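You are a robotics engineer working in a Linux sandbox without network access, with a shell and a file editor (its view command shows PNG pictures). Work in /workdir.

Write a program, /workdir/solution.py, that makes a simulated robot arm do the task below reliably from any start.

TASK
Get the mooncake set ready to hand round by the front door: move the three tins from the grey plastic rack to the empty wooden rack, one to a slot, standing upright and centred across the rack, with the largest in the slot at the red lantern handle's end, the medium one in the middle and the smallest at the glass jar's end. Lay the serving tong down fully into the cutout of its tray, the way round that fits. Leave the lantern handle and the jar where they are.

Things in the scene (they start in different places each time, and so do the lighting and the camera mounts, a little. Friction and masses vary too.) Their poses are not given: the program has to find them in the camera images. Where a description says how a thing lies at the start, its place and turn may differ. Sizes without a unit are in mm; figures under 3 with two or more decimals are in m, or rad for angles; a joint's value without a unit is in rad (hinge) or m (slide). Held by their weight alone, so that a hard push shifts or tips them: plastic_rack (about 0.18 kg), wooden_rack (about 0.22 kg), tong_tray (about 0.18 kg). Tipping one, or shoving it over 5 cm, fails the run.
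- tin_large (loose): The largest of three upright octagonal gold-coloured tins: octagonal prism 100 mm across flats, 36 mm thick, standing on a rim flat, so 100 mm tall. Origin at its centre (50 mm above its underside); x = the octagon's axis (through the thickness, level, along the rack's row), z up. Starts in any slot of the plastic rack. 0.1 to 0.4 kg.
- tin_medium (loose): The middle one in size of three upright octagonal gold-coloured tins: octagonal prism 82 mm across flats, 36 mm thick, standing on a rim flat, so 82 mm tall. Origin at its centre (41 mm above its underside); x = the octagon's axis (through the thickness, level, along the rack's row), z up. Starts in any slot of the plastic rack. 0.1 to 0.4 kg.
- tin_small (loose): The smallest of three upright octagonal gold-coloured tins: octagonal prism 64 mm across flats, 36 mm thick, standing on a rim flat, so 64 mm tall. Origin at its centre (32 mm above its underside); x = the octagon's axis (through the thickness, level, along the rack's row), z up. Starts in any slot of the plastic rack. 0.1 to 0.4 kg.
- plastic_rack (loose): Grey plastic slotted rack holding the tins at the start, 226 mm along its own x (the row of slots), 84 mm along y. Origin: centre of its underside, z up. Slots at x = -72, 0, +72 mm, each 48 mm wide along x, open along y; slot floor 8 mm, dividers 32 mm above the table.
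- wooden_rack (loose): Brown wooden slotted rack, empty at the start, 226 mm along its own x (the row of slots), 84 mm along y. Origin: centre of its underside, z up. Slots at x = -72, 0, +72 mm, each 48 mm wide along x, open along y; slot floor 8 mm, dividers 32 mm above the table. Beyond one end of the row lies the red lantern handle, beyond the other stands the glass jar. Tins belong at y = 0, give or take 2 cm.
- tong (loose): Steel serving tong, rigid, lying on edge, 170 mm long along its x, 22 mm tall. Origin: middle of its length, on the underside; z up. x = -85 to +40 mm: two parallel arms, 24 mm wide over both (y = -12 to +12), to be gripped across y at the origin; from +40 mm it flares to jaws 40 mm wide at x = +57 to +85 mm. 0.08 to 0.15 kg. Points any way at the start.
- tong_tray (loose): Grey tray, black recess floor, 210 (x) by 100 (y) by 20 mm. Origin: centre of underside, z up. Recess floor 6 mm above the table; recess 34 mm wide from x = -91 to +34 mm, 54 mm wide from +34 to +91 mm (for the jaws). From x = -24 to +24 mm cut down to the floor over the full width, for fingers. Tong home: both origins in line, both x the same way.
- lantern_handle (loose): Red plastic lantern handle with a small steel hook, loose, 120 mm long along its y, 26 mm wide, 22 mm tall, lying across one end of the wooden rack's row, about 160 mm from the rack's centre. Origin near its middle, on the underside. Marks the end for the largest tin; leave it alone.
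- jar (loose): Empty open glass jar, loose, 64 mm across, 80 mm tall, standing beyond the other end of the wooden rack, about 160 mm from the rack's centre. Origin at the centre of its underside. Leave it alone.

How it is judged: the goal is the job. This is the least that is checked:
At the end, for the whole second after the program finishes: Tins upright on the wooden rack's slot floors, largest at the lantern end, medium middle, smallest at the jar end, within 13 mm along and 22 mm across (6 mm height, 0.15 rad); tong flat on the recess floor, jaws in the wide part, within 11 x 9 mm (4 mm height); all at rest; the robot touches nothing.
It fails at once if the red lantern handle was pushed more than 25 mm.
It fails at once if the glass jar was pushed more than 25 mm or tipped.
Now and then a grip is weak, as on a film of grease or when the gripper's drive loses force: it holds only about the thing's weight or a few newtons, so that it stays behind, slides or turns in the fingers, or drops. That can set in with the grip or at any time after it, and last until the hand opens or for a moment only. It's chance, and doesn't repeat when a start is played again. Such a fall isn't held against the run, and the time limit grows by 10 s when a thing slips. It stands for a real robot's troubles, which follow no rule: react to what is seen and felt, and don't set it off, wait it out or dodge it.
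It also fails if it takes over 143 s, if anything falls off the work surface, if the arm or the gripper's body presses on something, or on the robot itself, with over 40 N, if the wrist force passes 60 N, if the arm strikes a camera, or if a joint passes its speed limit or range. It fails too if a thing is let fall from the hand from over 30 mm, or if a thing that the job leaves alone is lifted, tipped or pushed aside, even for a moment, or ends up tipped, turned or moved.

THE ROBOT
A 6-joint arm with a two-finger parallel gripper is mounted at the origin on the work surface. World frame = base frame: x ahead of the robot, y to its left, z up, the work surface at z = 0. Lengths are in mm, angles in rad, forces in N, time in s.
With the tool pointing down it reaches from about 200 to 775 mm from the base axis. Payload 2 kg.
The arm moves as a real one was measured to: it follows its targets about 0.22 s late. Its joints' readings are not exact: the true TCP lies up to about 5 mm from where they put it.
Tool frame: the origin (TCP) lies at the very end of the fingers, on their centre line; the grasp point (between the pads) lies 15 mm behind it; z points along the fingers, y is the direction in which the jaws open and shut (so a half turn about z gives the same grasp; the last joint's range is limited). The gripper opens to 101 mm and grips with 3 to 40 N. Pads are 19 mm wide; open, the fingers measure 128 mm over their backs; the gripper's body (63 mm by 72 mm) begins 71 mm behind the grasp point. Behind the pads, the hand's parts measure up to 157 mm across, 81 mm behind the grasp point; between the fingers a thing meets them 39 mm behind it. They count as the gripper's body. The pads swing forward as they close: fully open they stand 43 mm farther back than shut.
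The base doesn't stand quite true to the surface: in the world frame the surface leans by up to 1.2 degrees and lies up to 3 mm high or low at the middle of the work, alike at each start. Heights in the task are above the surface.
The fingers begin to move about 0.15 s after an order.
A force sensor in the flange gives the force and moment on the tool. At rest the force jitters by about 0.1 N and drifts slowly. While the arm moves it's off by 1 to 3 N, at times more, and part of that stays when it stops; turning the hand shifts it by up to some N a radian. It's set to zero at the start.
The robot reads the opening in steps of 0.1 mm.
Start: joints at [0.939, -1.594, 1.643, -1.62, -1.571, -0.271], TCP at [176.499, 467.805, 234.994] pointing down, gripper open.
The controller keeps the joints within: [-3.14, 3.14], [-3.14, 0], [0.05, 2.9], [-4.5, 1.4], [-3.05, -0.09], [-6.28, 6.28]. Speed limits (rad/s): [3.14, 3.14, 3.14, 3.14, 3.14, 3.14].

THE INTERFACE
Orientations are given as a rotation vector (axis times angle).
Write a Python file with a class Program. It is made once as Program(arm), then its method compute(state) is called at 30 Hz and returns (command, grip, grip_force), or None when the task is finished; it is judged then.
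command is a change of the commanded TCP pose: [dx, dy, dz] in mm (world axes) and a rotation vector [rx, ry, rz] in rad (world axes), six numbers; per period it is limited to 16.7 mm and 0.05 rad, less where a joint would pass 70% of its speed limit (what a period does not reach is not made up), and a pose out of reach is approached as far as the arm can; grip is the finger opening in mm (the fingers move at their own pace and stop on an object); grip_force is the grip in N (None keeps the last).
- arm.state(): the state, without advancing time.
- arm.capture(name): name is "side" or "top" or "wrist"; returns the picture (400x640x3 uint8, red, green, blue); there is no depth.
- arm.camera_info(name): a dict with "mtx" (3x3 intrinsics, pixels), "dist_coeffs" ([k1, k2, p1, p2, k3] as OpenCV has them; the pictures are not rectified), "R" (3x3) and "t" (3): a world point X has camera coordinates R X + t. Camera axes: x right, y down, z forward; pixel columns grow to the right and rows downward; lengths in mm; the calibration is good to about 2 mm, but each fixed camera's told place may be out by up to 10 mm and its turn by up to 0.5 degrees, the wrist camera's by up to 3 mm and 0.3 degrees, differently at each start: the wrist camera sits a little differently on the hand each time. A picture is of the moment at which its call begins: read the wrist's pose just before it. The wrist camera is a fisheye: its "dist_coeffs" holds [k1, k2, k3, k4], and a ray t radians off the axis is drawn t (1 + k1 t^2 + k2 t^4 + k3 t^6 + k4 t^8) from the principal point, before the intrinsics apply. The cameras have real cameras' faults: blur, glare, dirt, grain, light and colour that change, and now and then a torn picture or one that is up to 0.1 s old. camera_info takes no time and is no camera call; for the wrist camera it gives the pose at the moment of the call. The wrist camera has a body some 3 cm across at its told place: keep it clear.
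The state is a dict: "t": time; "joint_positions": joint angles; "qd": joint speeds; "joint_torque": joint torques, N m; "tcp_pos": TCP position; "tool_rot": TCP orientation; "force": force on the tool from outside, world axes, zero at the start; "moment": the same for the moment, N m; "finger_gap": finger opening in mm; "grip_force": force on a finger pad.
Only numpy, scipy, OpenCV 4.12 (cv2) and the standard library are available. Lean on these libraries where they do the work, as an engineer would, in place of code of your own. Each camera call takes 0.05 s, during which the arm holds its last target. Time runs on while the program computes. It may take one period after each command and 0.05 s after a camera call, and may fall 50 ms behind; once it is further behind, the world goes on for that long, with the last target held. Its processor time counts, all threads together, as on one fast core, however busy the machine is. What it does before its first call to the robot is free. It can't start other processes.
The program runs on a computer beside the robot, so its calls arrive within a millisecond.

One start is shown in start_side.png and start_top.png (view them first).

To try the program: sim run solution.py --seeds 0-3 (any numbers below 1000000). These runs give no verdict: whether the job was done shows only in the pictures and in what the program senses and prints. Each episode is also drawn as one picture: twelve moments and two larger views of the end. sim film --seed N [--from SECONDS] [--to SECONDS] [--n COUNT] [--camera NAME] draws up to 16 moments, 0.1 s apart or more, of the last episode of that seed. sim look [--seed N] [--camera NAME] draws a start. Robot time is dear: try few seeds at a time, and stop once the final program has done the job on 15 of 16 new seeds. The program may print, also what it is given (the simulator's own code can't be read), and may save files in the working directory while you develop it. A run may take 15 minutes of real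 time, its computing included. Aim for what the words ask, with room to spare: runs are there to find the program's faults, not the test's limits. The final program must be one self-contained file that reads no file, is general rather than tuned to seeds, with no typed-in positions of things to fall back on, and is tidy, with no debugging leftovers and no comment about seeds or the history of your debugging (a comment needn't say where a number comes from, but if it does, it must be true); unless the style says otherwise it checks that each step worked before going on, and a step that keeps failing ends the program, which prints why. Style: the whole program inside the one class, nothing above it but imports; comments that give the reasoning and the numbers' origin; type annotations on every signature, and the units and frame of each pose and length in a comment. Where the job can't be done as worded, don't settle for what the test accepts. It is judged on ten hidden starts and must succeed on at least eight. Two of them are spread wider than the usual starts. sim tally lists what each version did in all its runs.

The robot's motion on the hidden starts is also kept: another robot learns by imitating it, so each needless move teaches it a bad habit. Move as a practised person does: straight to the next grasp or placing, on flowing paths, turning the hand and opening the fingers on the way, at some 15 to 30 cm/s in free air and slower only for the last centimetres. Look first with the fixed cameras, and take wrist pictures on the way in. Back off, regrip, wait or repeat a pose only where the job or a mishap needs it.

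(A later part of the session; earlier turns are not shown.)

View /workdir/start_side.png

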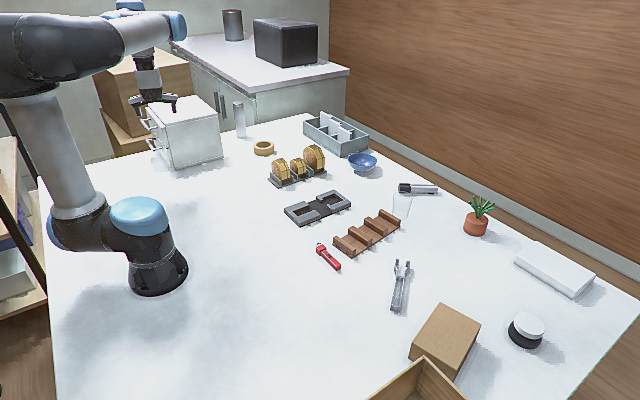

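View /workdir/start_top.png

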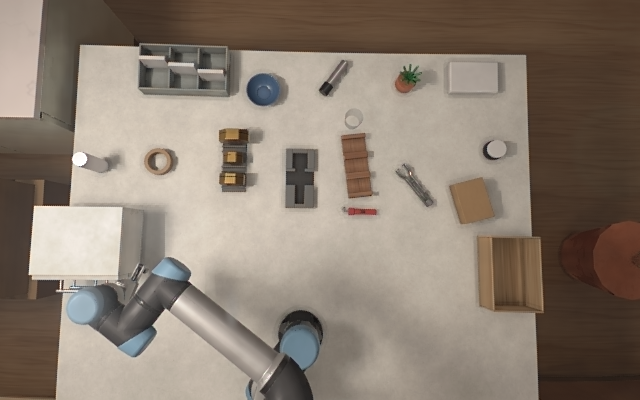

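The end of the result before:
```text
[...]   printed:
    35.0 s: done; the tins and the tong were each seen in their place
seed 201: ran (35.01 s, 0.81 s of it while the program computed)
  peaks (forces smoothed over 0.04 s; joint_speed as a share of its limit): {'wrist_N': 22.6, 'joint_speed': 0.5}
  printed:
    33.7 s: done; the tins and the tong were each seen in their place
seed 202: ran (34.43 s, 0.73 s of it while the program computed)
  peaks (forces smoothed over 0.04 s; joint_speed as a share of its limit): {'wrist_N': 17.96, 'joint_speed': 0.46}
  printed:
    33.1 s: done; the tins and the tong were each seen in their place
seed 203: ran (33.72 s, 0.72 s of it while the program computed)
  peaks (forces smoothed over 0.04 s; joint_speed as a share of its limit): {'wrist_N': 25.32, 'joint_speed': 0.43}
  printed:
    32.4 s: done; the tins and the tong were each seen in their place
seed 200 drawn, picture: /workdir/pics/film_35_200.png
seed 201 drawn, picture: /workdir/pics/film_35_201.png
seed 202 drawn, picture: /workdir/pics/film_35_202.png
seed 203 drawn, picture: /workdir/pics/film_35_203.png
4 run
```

```bash
cd /workdir; cat > dev/ends.py <<'P'
import cv2,numpy as np,sys,glob,os
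rows=[]
for s in sys.argv[1:]:
    f=max(glob.glob(f'pics/film_*_{s}.png'),key=os.path.getmtime); i=cv2.imread(f)
    r=np.hstack([cv2.resize(np.vstack([i[:225,:300],i[450:675,900:]]),(300,450)),i[675:]])
    cv2.putText(r,s,(320,50),0,1,(0,0,255),2); rows.append(r)
cv2.imwrite('m.png',np.vstack(rows))
P
python3 dev/ends.py 200 201 202 203; sim tally | tail -2
```

View /workdir/m.png

```text
version 10, dev/inj.py: 4 runs, on seeds 3,103-104,106; peak wrist force 34 N, highest fall 89 mm, largest shift of a thing to be left alone 90 mm
version 11, solution.py as it stands: 4 runs, on seeds 200-203; peak wrist force 25 N, highest fall 0 mm, largest shift of a thing to be left alone 0 mm
```

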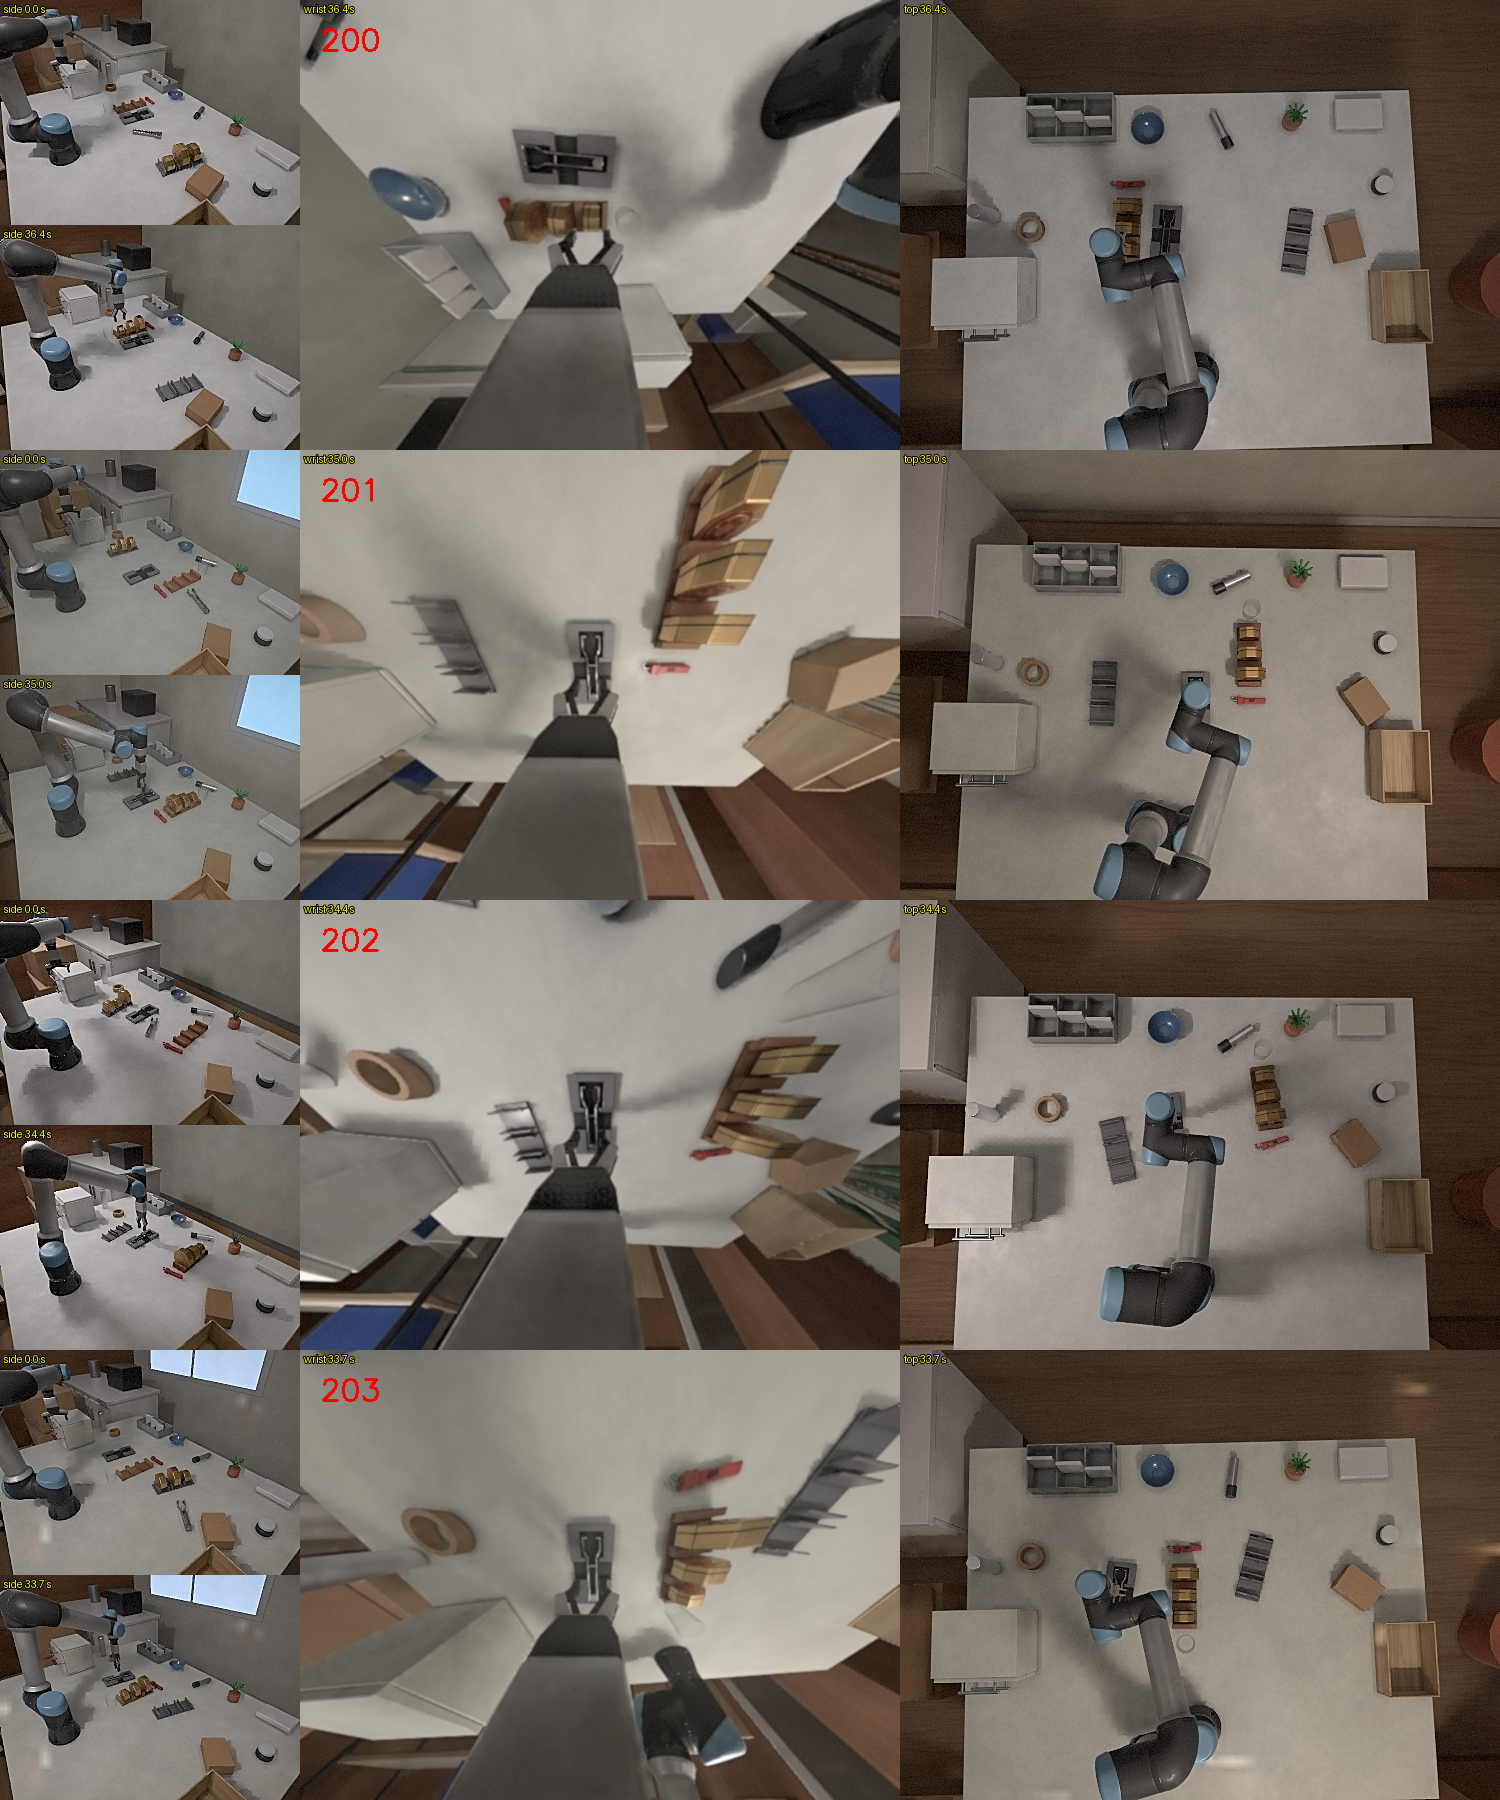

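```bash
cd /workdir; sim run solution.py --seeds 204-207 | grep -v drawn; python3 dev/ends.py 204 205 206 207; sim tally | tail -1
```

View /workdir/m.png

```text
seed 204: ran (31.48 s, 0.93 s of it while the program computed)
  peaks (forces smoothed over 0.04 s; joint_speed as a share of its limit): {'wrist_N': 15.11, 'joint_speed': 0.46}
  printed:
    30.1 s: done; the tins and the tong were each seen in their place
seed 205: ran (35.56 s, 0.68 s of it while the program computed)
  peaks (forces smoothed over 0.04 s; joint_speed as a share of its limit): {'wrist_N': 18.03, 'joint_speed': 0.57}
  printed:
    34.2 s: done; the tins and the tong were each seen in their place
seed 206: ran (34.87 s, 0.87 s of it while the program computed)
  peaks (forces smoothed over 0.04 s; joint_speed as a share of its limit): {'wrist_N': 24.45, 'joint_speed': 0.56}
  printed:
    33.5 s: done; the tins and the tong were each seen in their place
seed 207: ran (32.09 s, 0.72 s of it while the program computed)
  peaks (forces smoothed over 0.04 s; joint_speed as a share of its limit): {'wrist_N': 18.68, 'joint_speed': 0.33}
  printed:
    30.7 s: done; the tins and the tong were each seen in their place
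4 run
version 11, solution.py as it stands: 8 runs, on seeds 200-207; peak wrist force 25 N, highest fall 0 mm, largest shift of a thing to be left alone 0 mm
```

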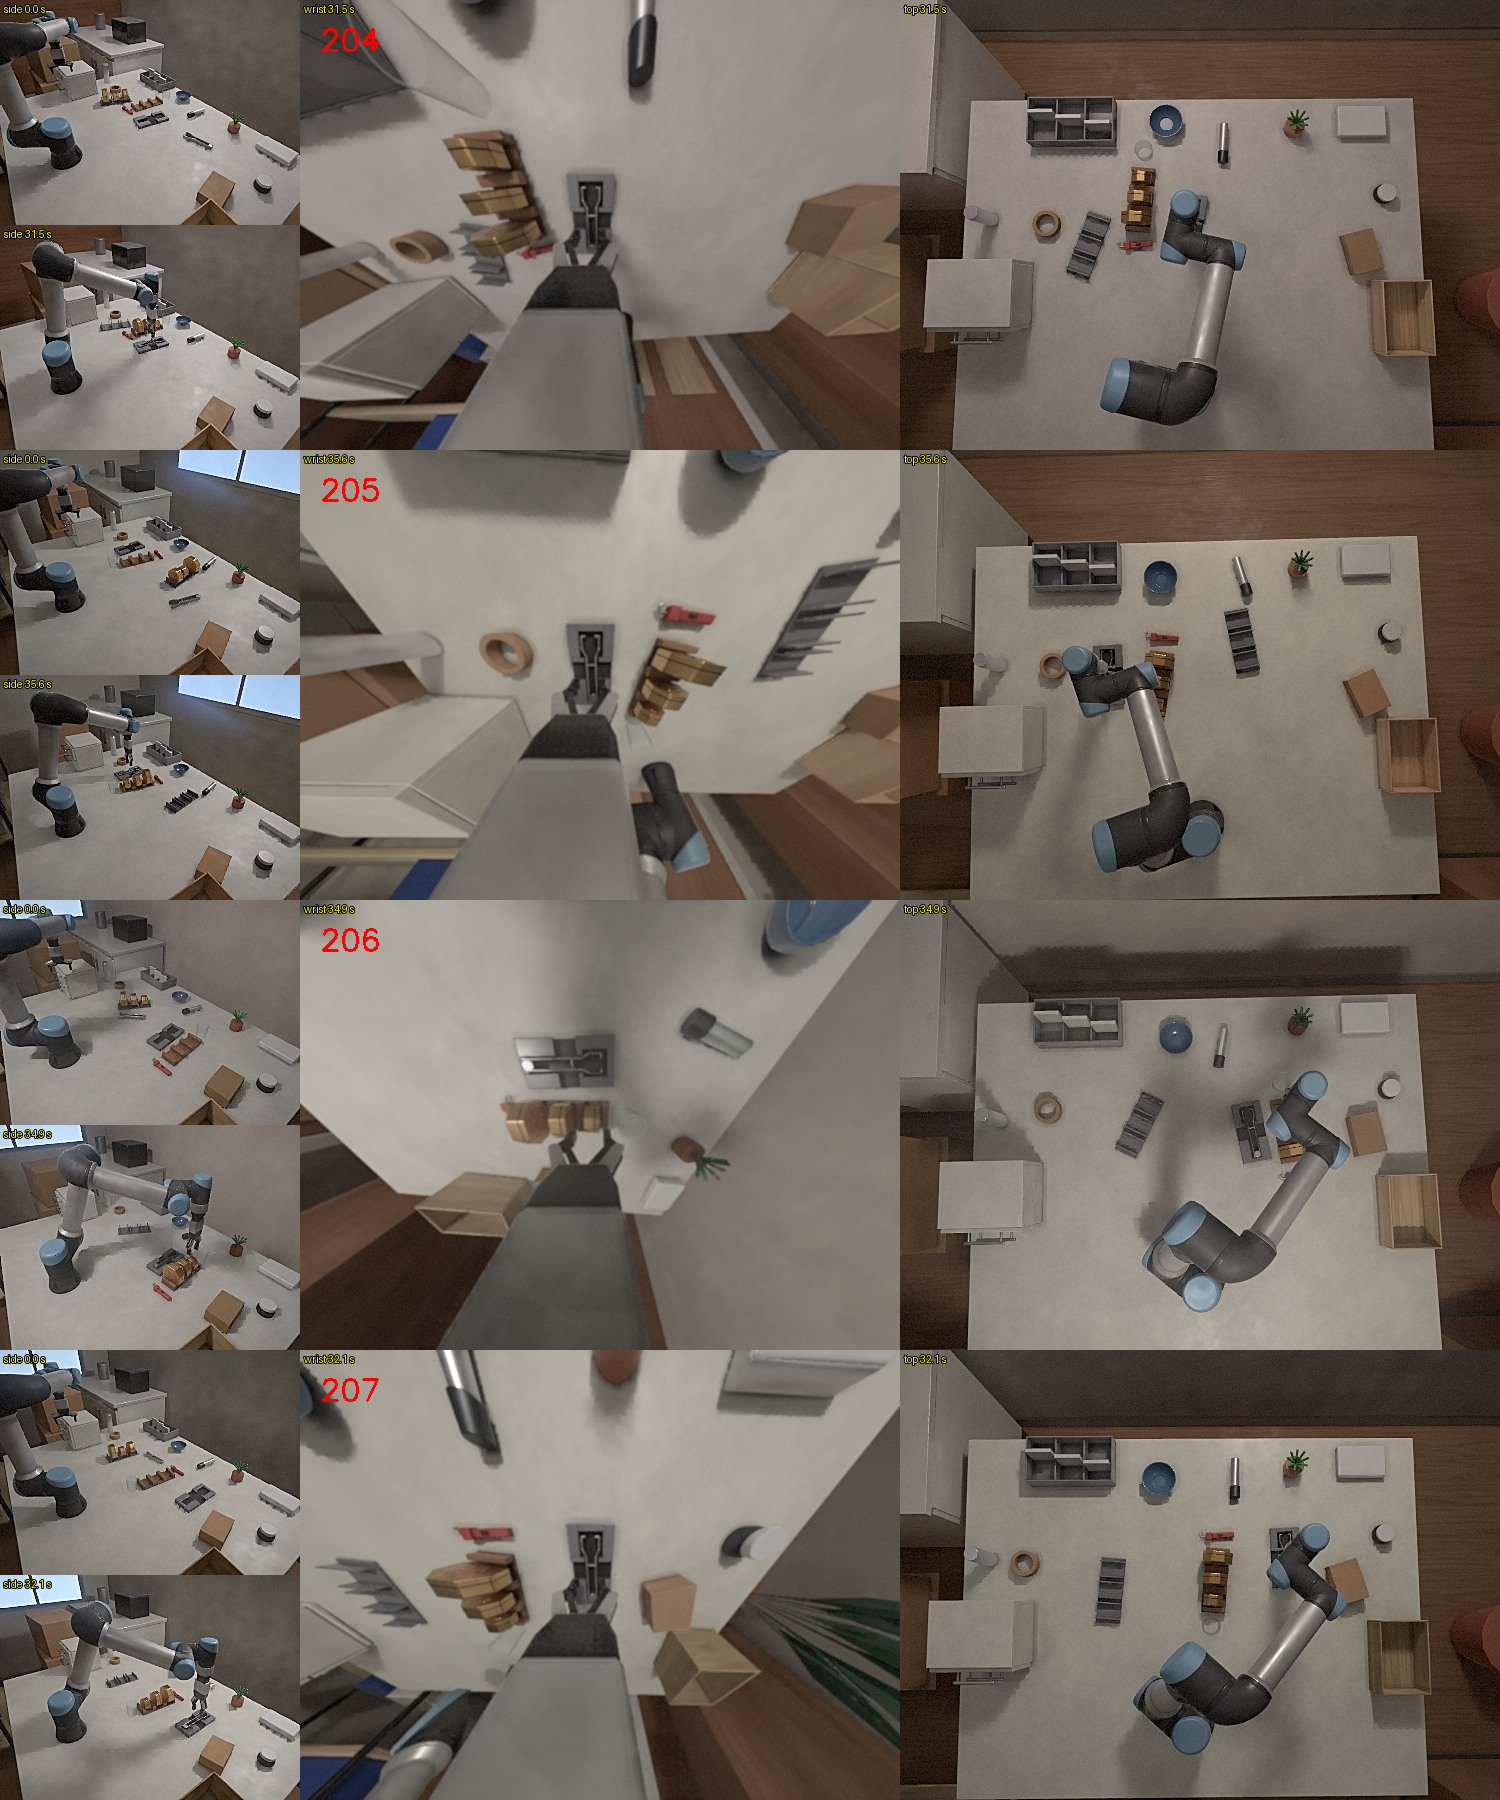

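```bash
cd /workdir; sim run solution.py --seeds 208-211 | grep -v drawn; python3 dev/ends.py 208 209 210 211; sim tally | tail -1
```

View /workdir/m.png

```text
seed 208: ran (31.9 s, 0.83 s of it while the program computed)
  peaks (forces smoothed over 0.04 s; joint_speed as a share of its limit): {'wrist_N': 12.16, 'joint_speed': 0.44}
  printed:
    30.6 s: done; the tins and the tong were each seen in their place
seed 209: ran (30.8 s, 0.83 s of it while the program computed)
  peaks (forces smoothed over 0.04 s; joint_speed as a share of its limit): {'wrist_N': 11.04, 'joint_speed': 0.48}
  printed:
    29.4 s: done; the tins and the tong were each seen in their place
seed 210: ran (30.42 s, 0.72 s of it while the program computed)
  peaks (forces smoothed over 0.04 s; joint_speed as a share of its limit): {'wrist_N': 15.13, 'joint_speed': 0.55}
  printed:
    29.1 s: done; the tins and the tong were each seen in their place
seed 211: ran (35.34 s, 0.82 s of it while the program computed)
  peaks (forces smoothed over 0.04 s; joint_speed as a share of its limit): {'wrist_N': 13.52, 'joint_speed': 0.36}
  printed:
    34.0 s: done; the tins and the tong were each seen in their place
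4 run
version 11, solution.py as it stands: 12 runs, on seeds 200-211; peak wrist force 25 N, highest fall 0 mm, largest shift of a thing to be left alone 0 mm
```

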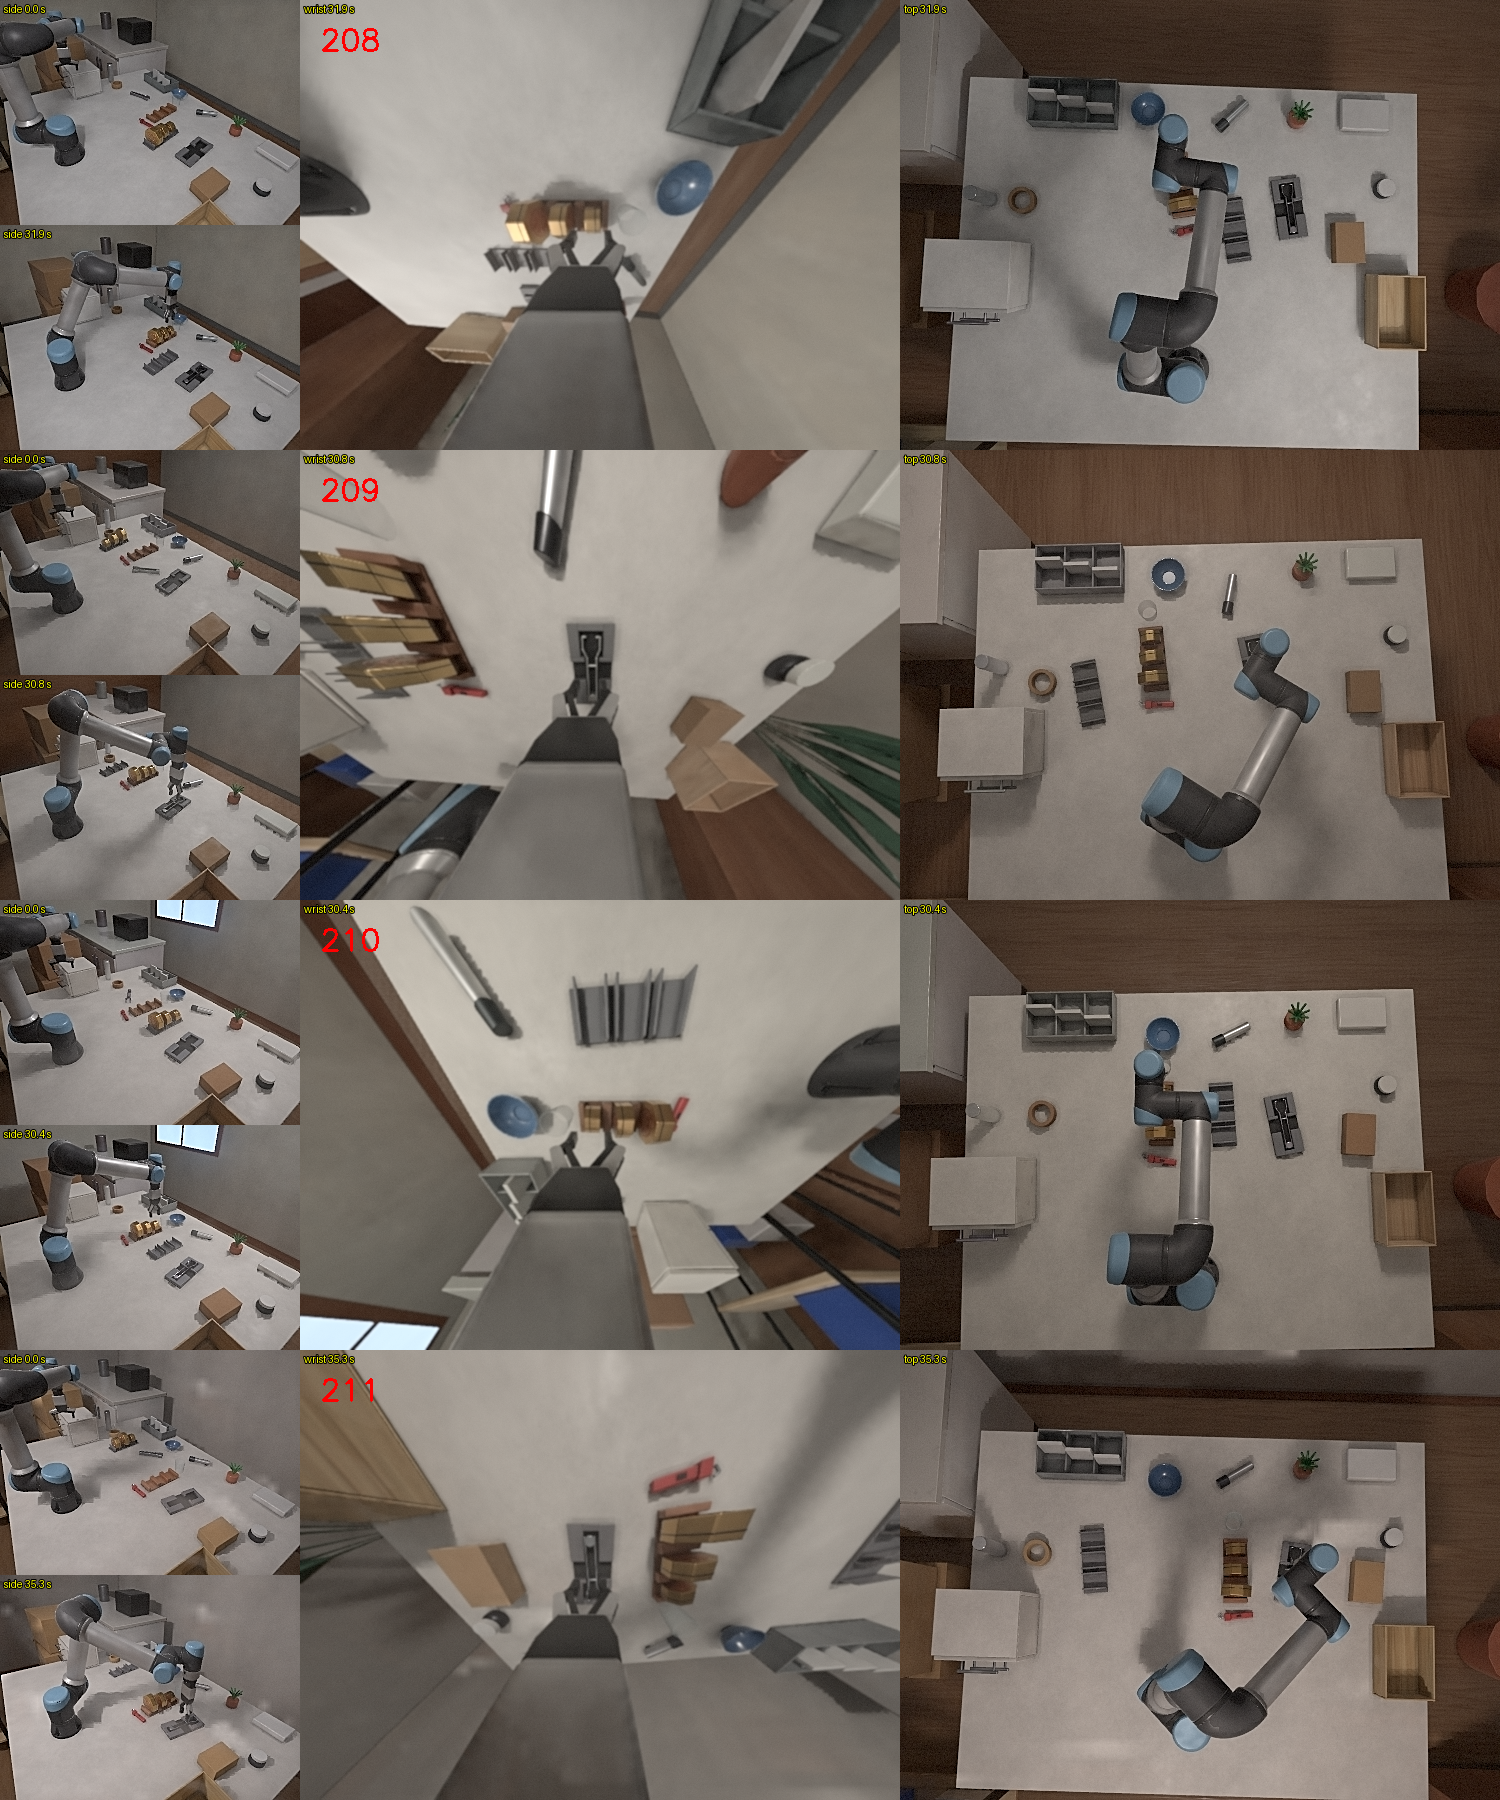

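```bash
cd /workdir; sim run solution.py --seeds 212-215 | grep -v drawn; python3 dev/ends.py 212 213 214 215; sim tally | tail -1
```

View /workdir/m.png

```text
seed 212: ran (37.13 s, 0.81 s of it while the program computed)
  peaks (forces smoothed over 0.04 s; joint_speed as a share of its limit): {'wrist_N': 14.55, 'joint_speed': 0.51}
  printed:
    35.8 s: done; the tins and the tong were each seen in their place
seed 213: ran (31.36 s, 0.76 s of it while the program computed)
  peaks (forces smoothed over 0.04 s; joint_speed as a share of its limit): {'wrist_N': 16.39, 'joint_speed': 0.41}
  printed:
    30.0 s: done; the tins and the tong were each seen in their place
seed 214: ran (35.51 s, 0.66 s of it while the program computed)
  peaks (forces smoothed over 0.04 s; joint_speed as a share of its limit): {'wrist_N': 15.34, 'joint_speed': 0.51}
  printed:
    34.2 s: done; the tins and the tong were each seen in their place
seed 215: ran (40.24 s, 0.78 s of it while the program computed)
  peaks (forces smoothed over 0.04 s; joint_speed as a share of its limit): {'wrist_N': 13.49, 'joint_speed': 0.41}
  printed:
    22.8 s: tin_medium slipped; gripping harder
    23.3 s: tin_medium isn't known to be in its place; looking for it
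    38.9 s: done; the tins and the tong were each seen in their place
4 run
version 11, solution.py as it stands: 16 runs, on seeds 200-215; peak wrist force 25 N, highest fall 0 mm, largest shift of a thing to be left alone 0 mm
```

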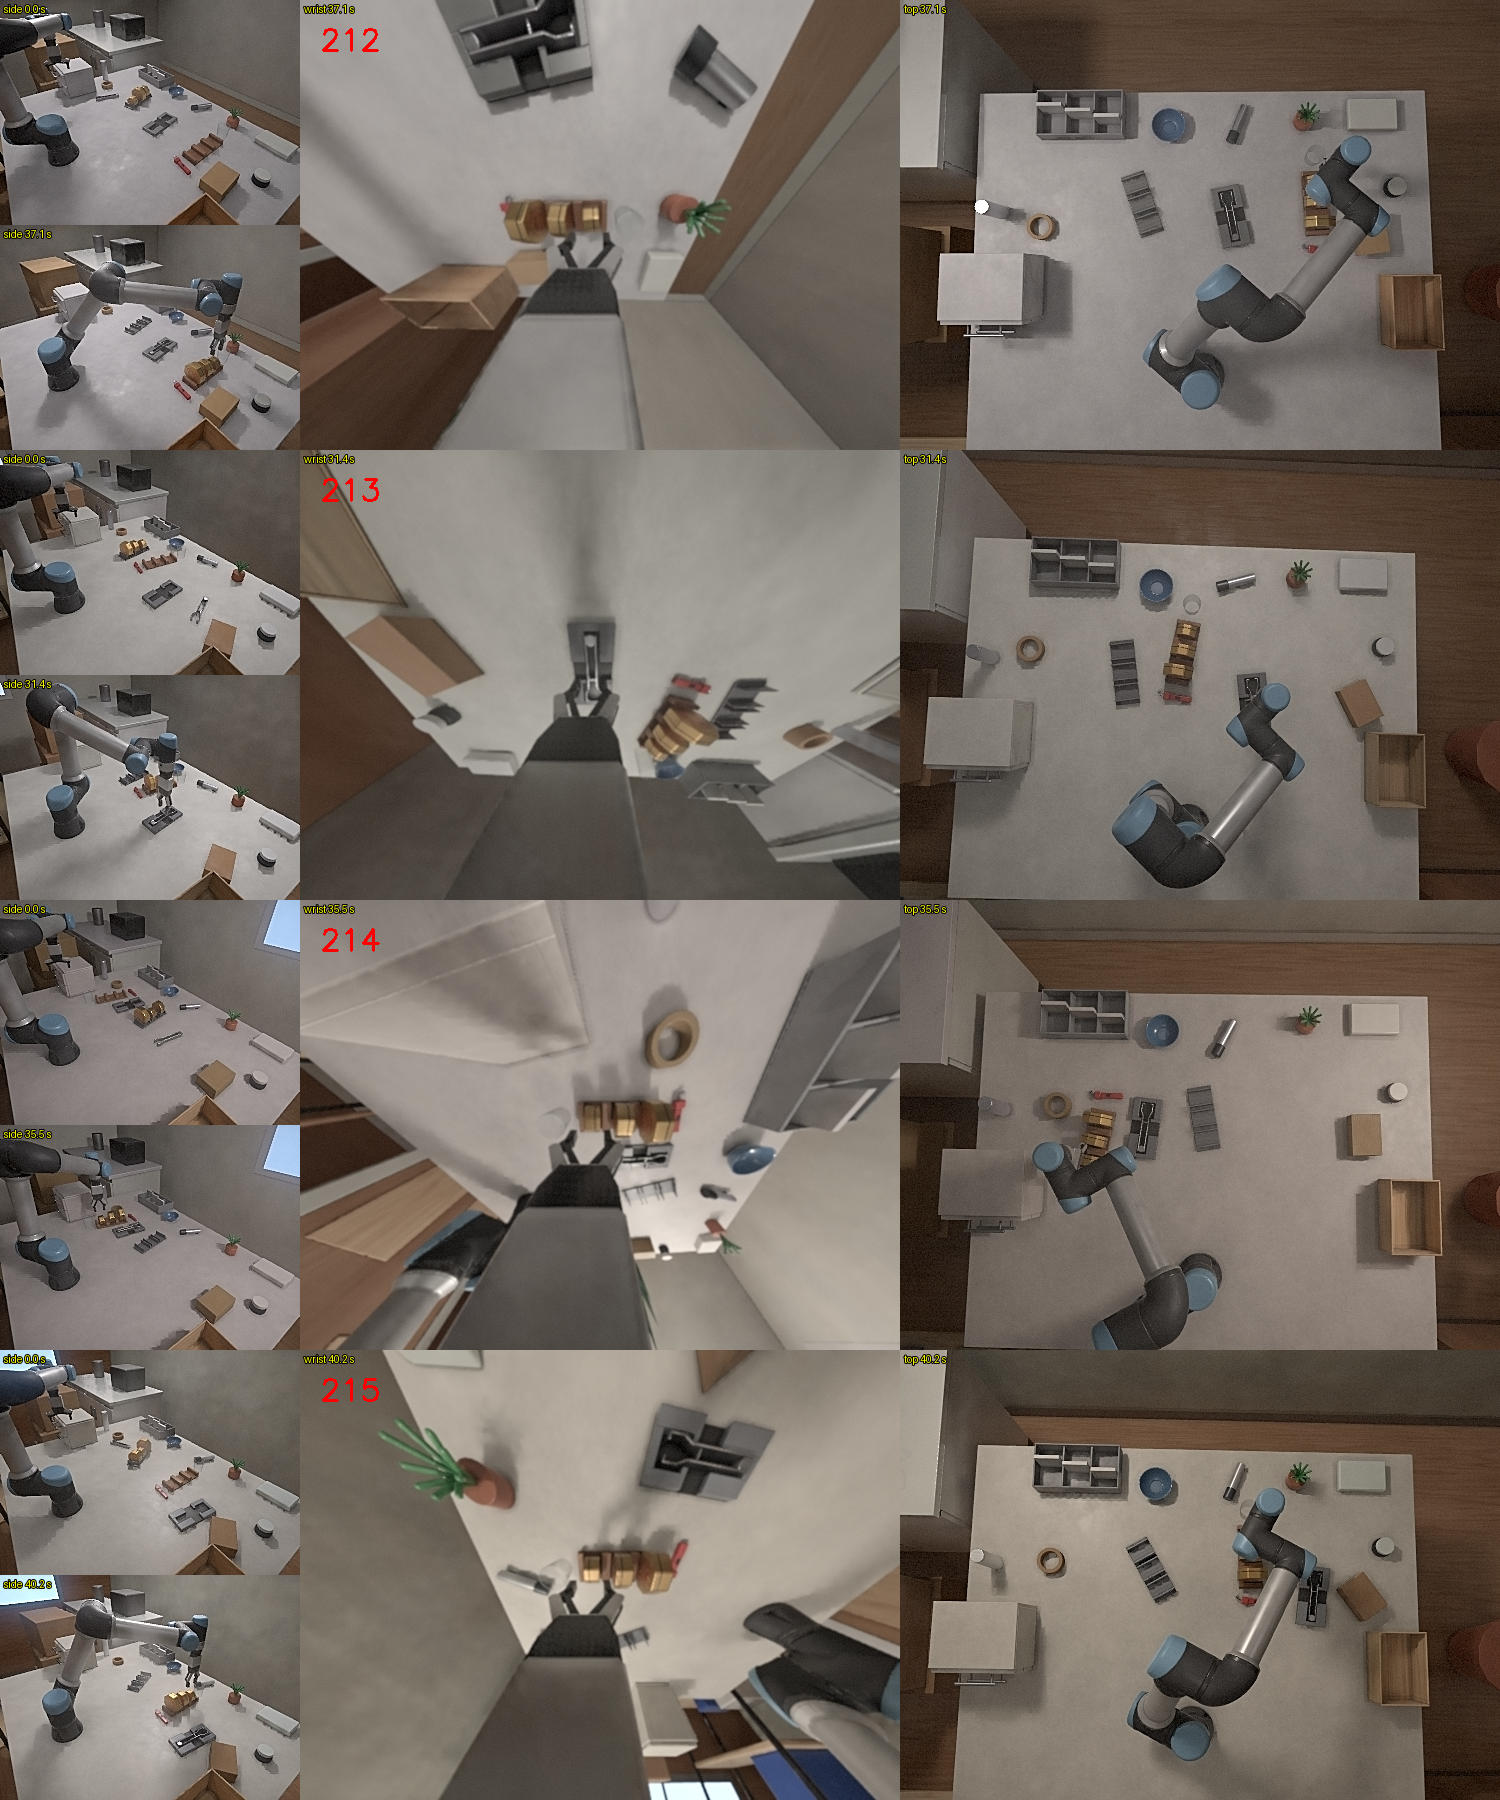

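```bash
cd /workdir; sim film --seed 215 --from 22 --to 31 --n 8 --camera wrist; cp $(ls -t pics/part_*_215.png | head -1) m.png; grep -nEi "seed|note\(|debug|open\(|pickle|imwrite|todo:" solution.py; grep -n "print(" solution.py; wc -l solution.py; sim tally | tail -1
```

View /workdir/m.png

```text
picture: /workdir/pics/part_2_215.png
1198:        while self.todo:
1209:                if name not in self.todo:
100:        print(f"{self.state['t']:.1f} s: {event}")
1219 solution.py
version 11, solution.py as it stands: 16 runs, on seeds 200-215; peak wrist force 25 N, highest fall 0 mm, largest shift of a thing to be left alone 0 mm
```

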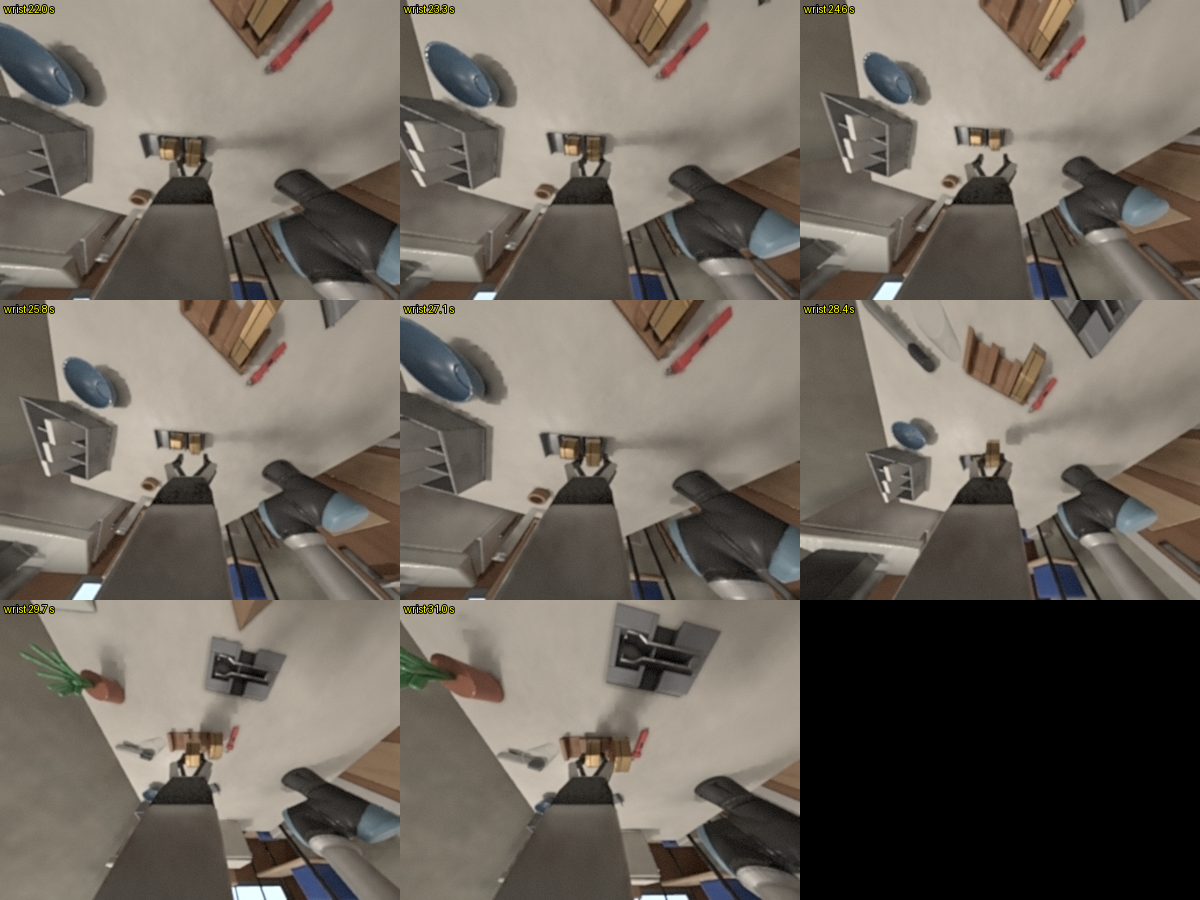

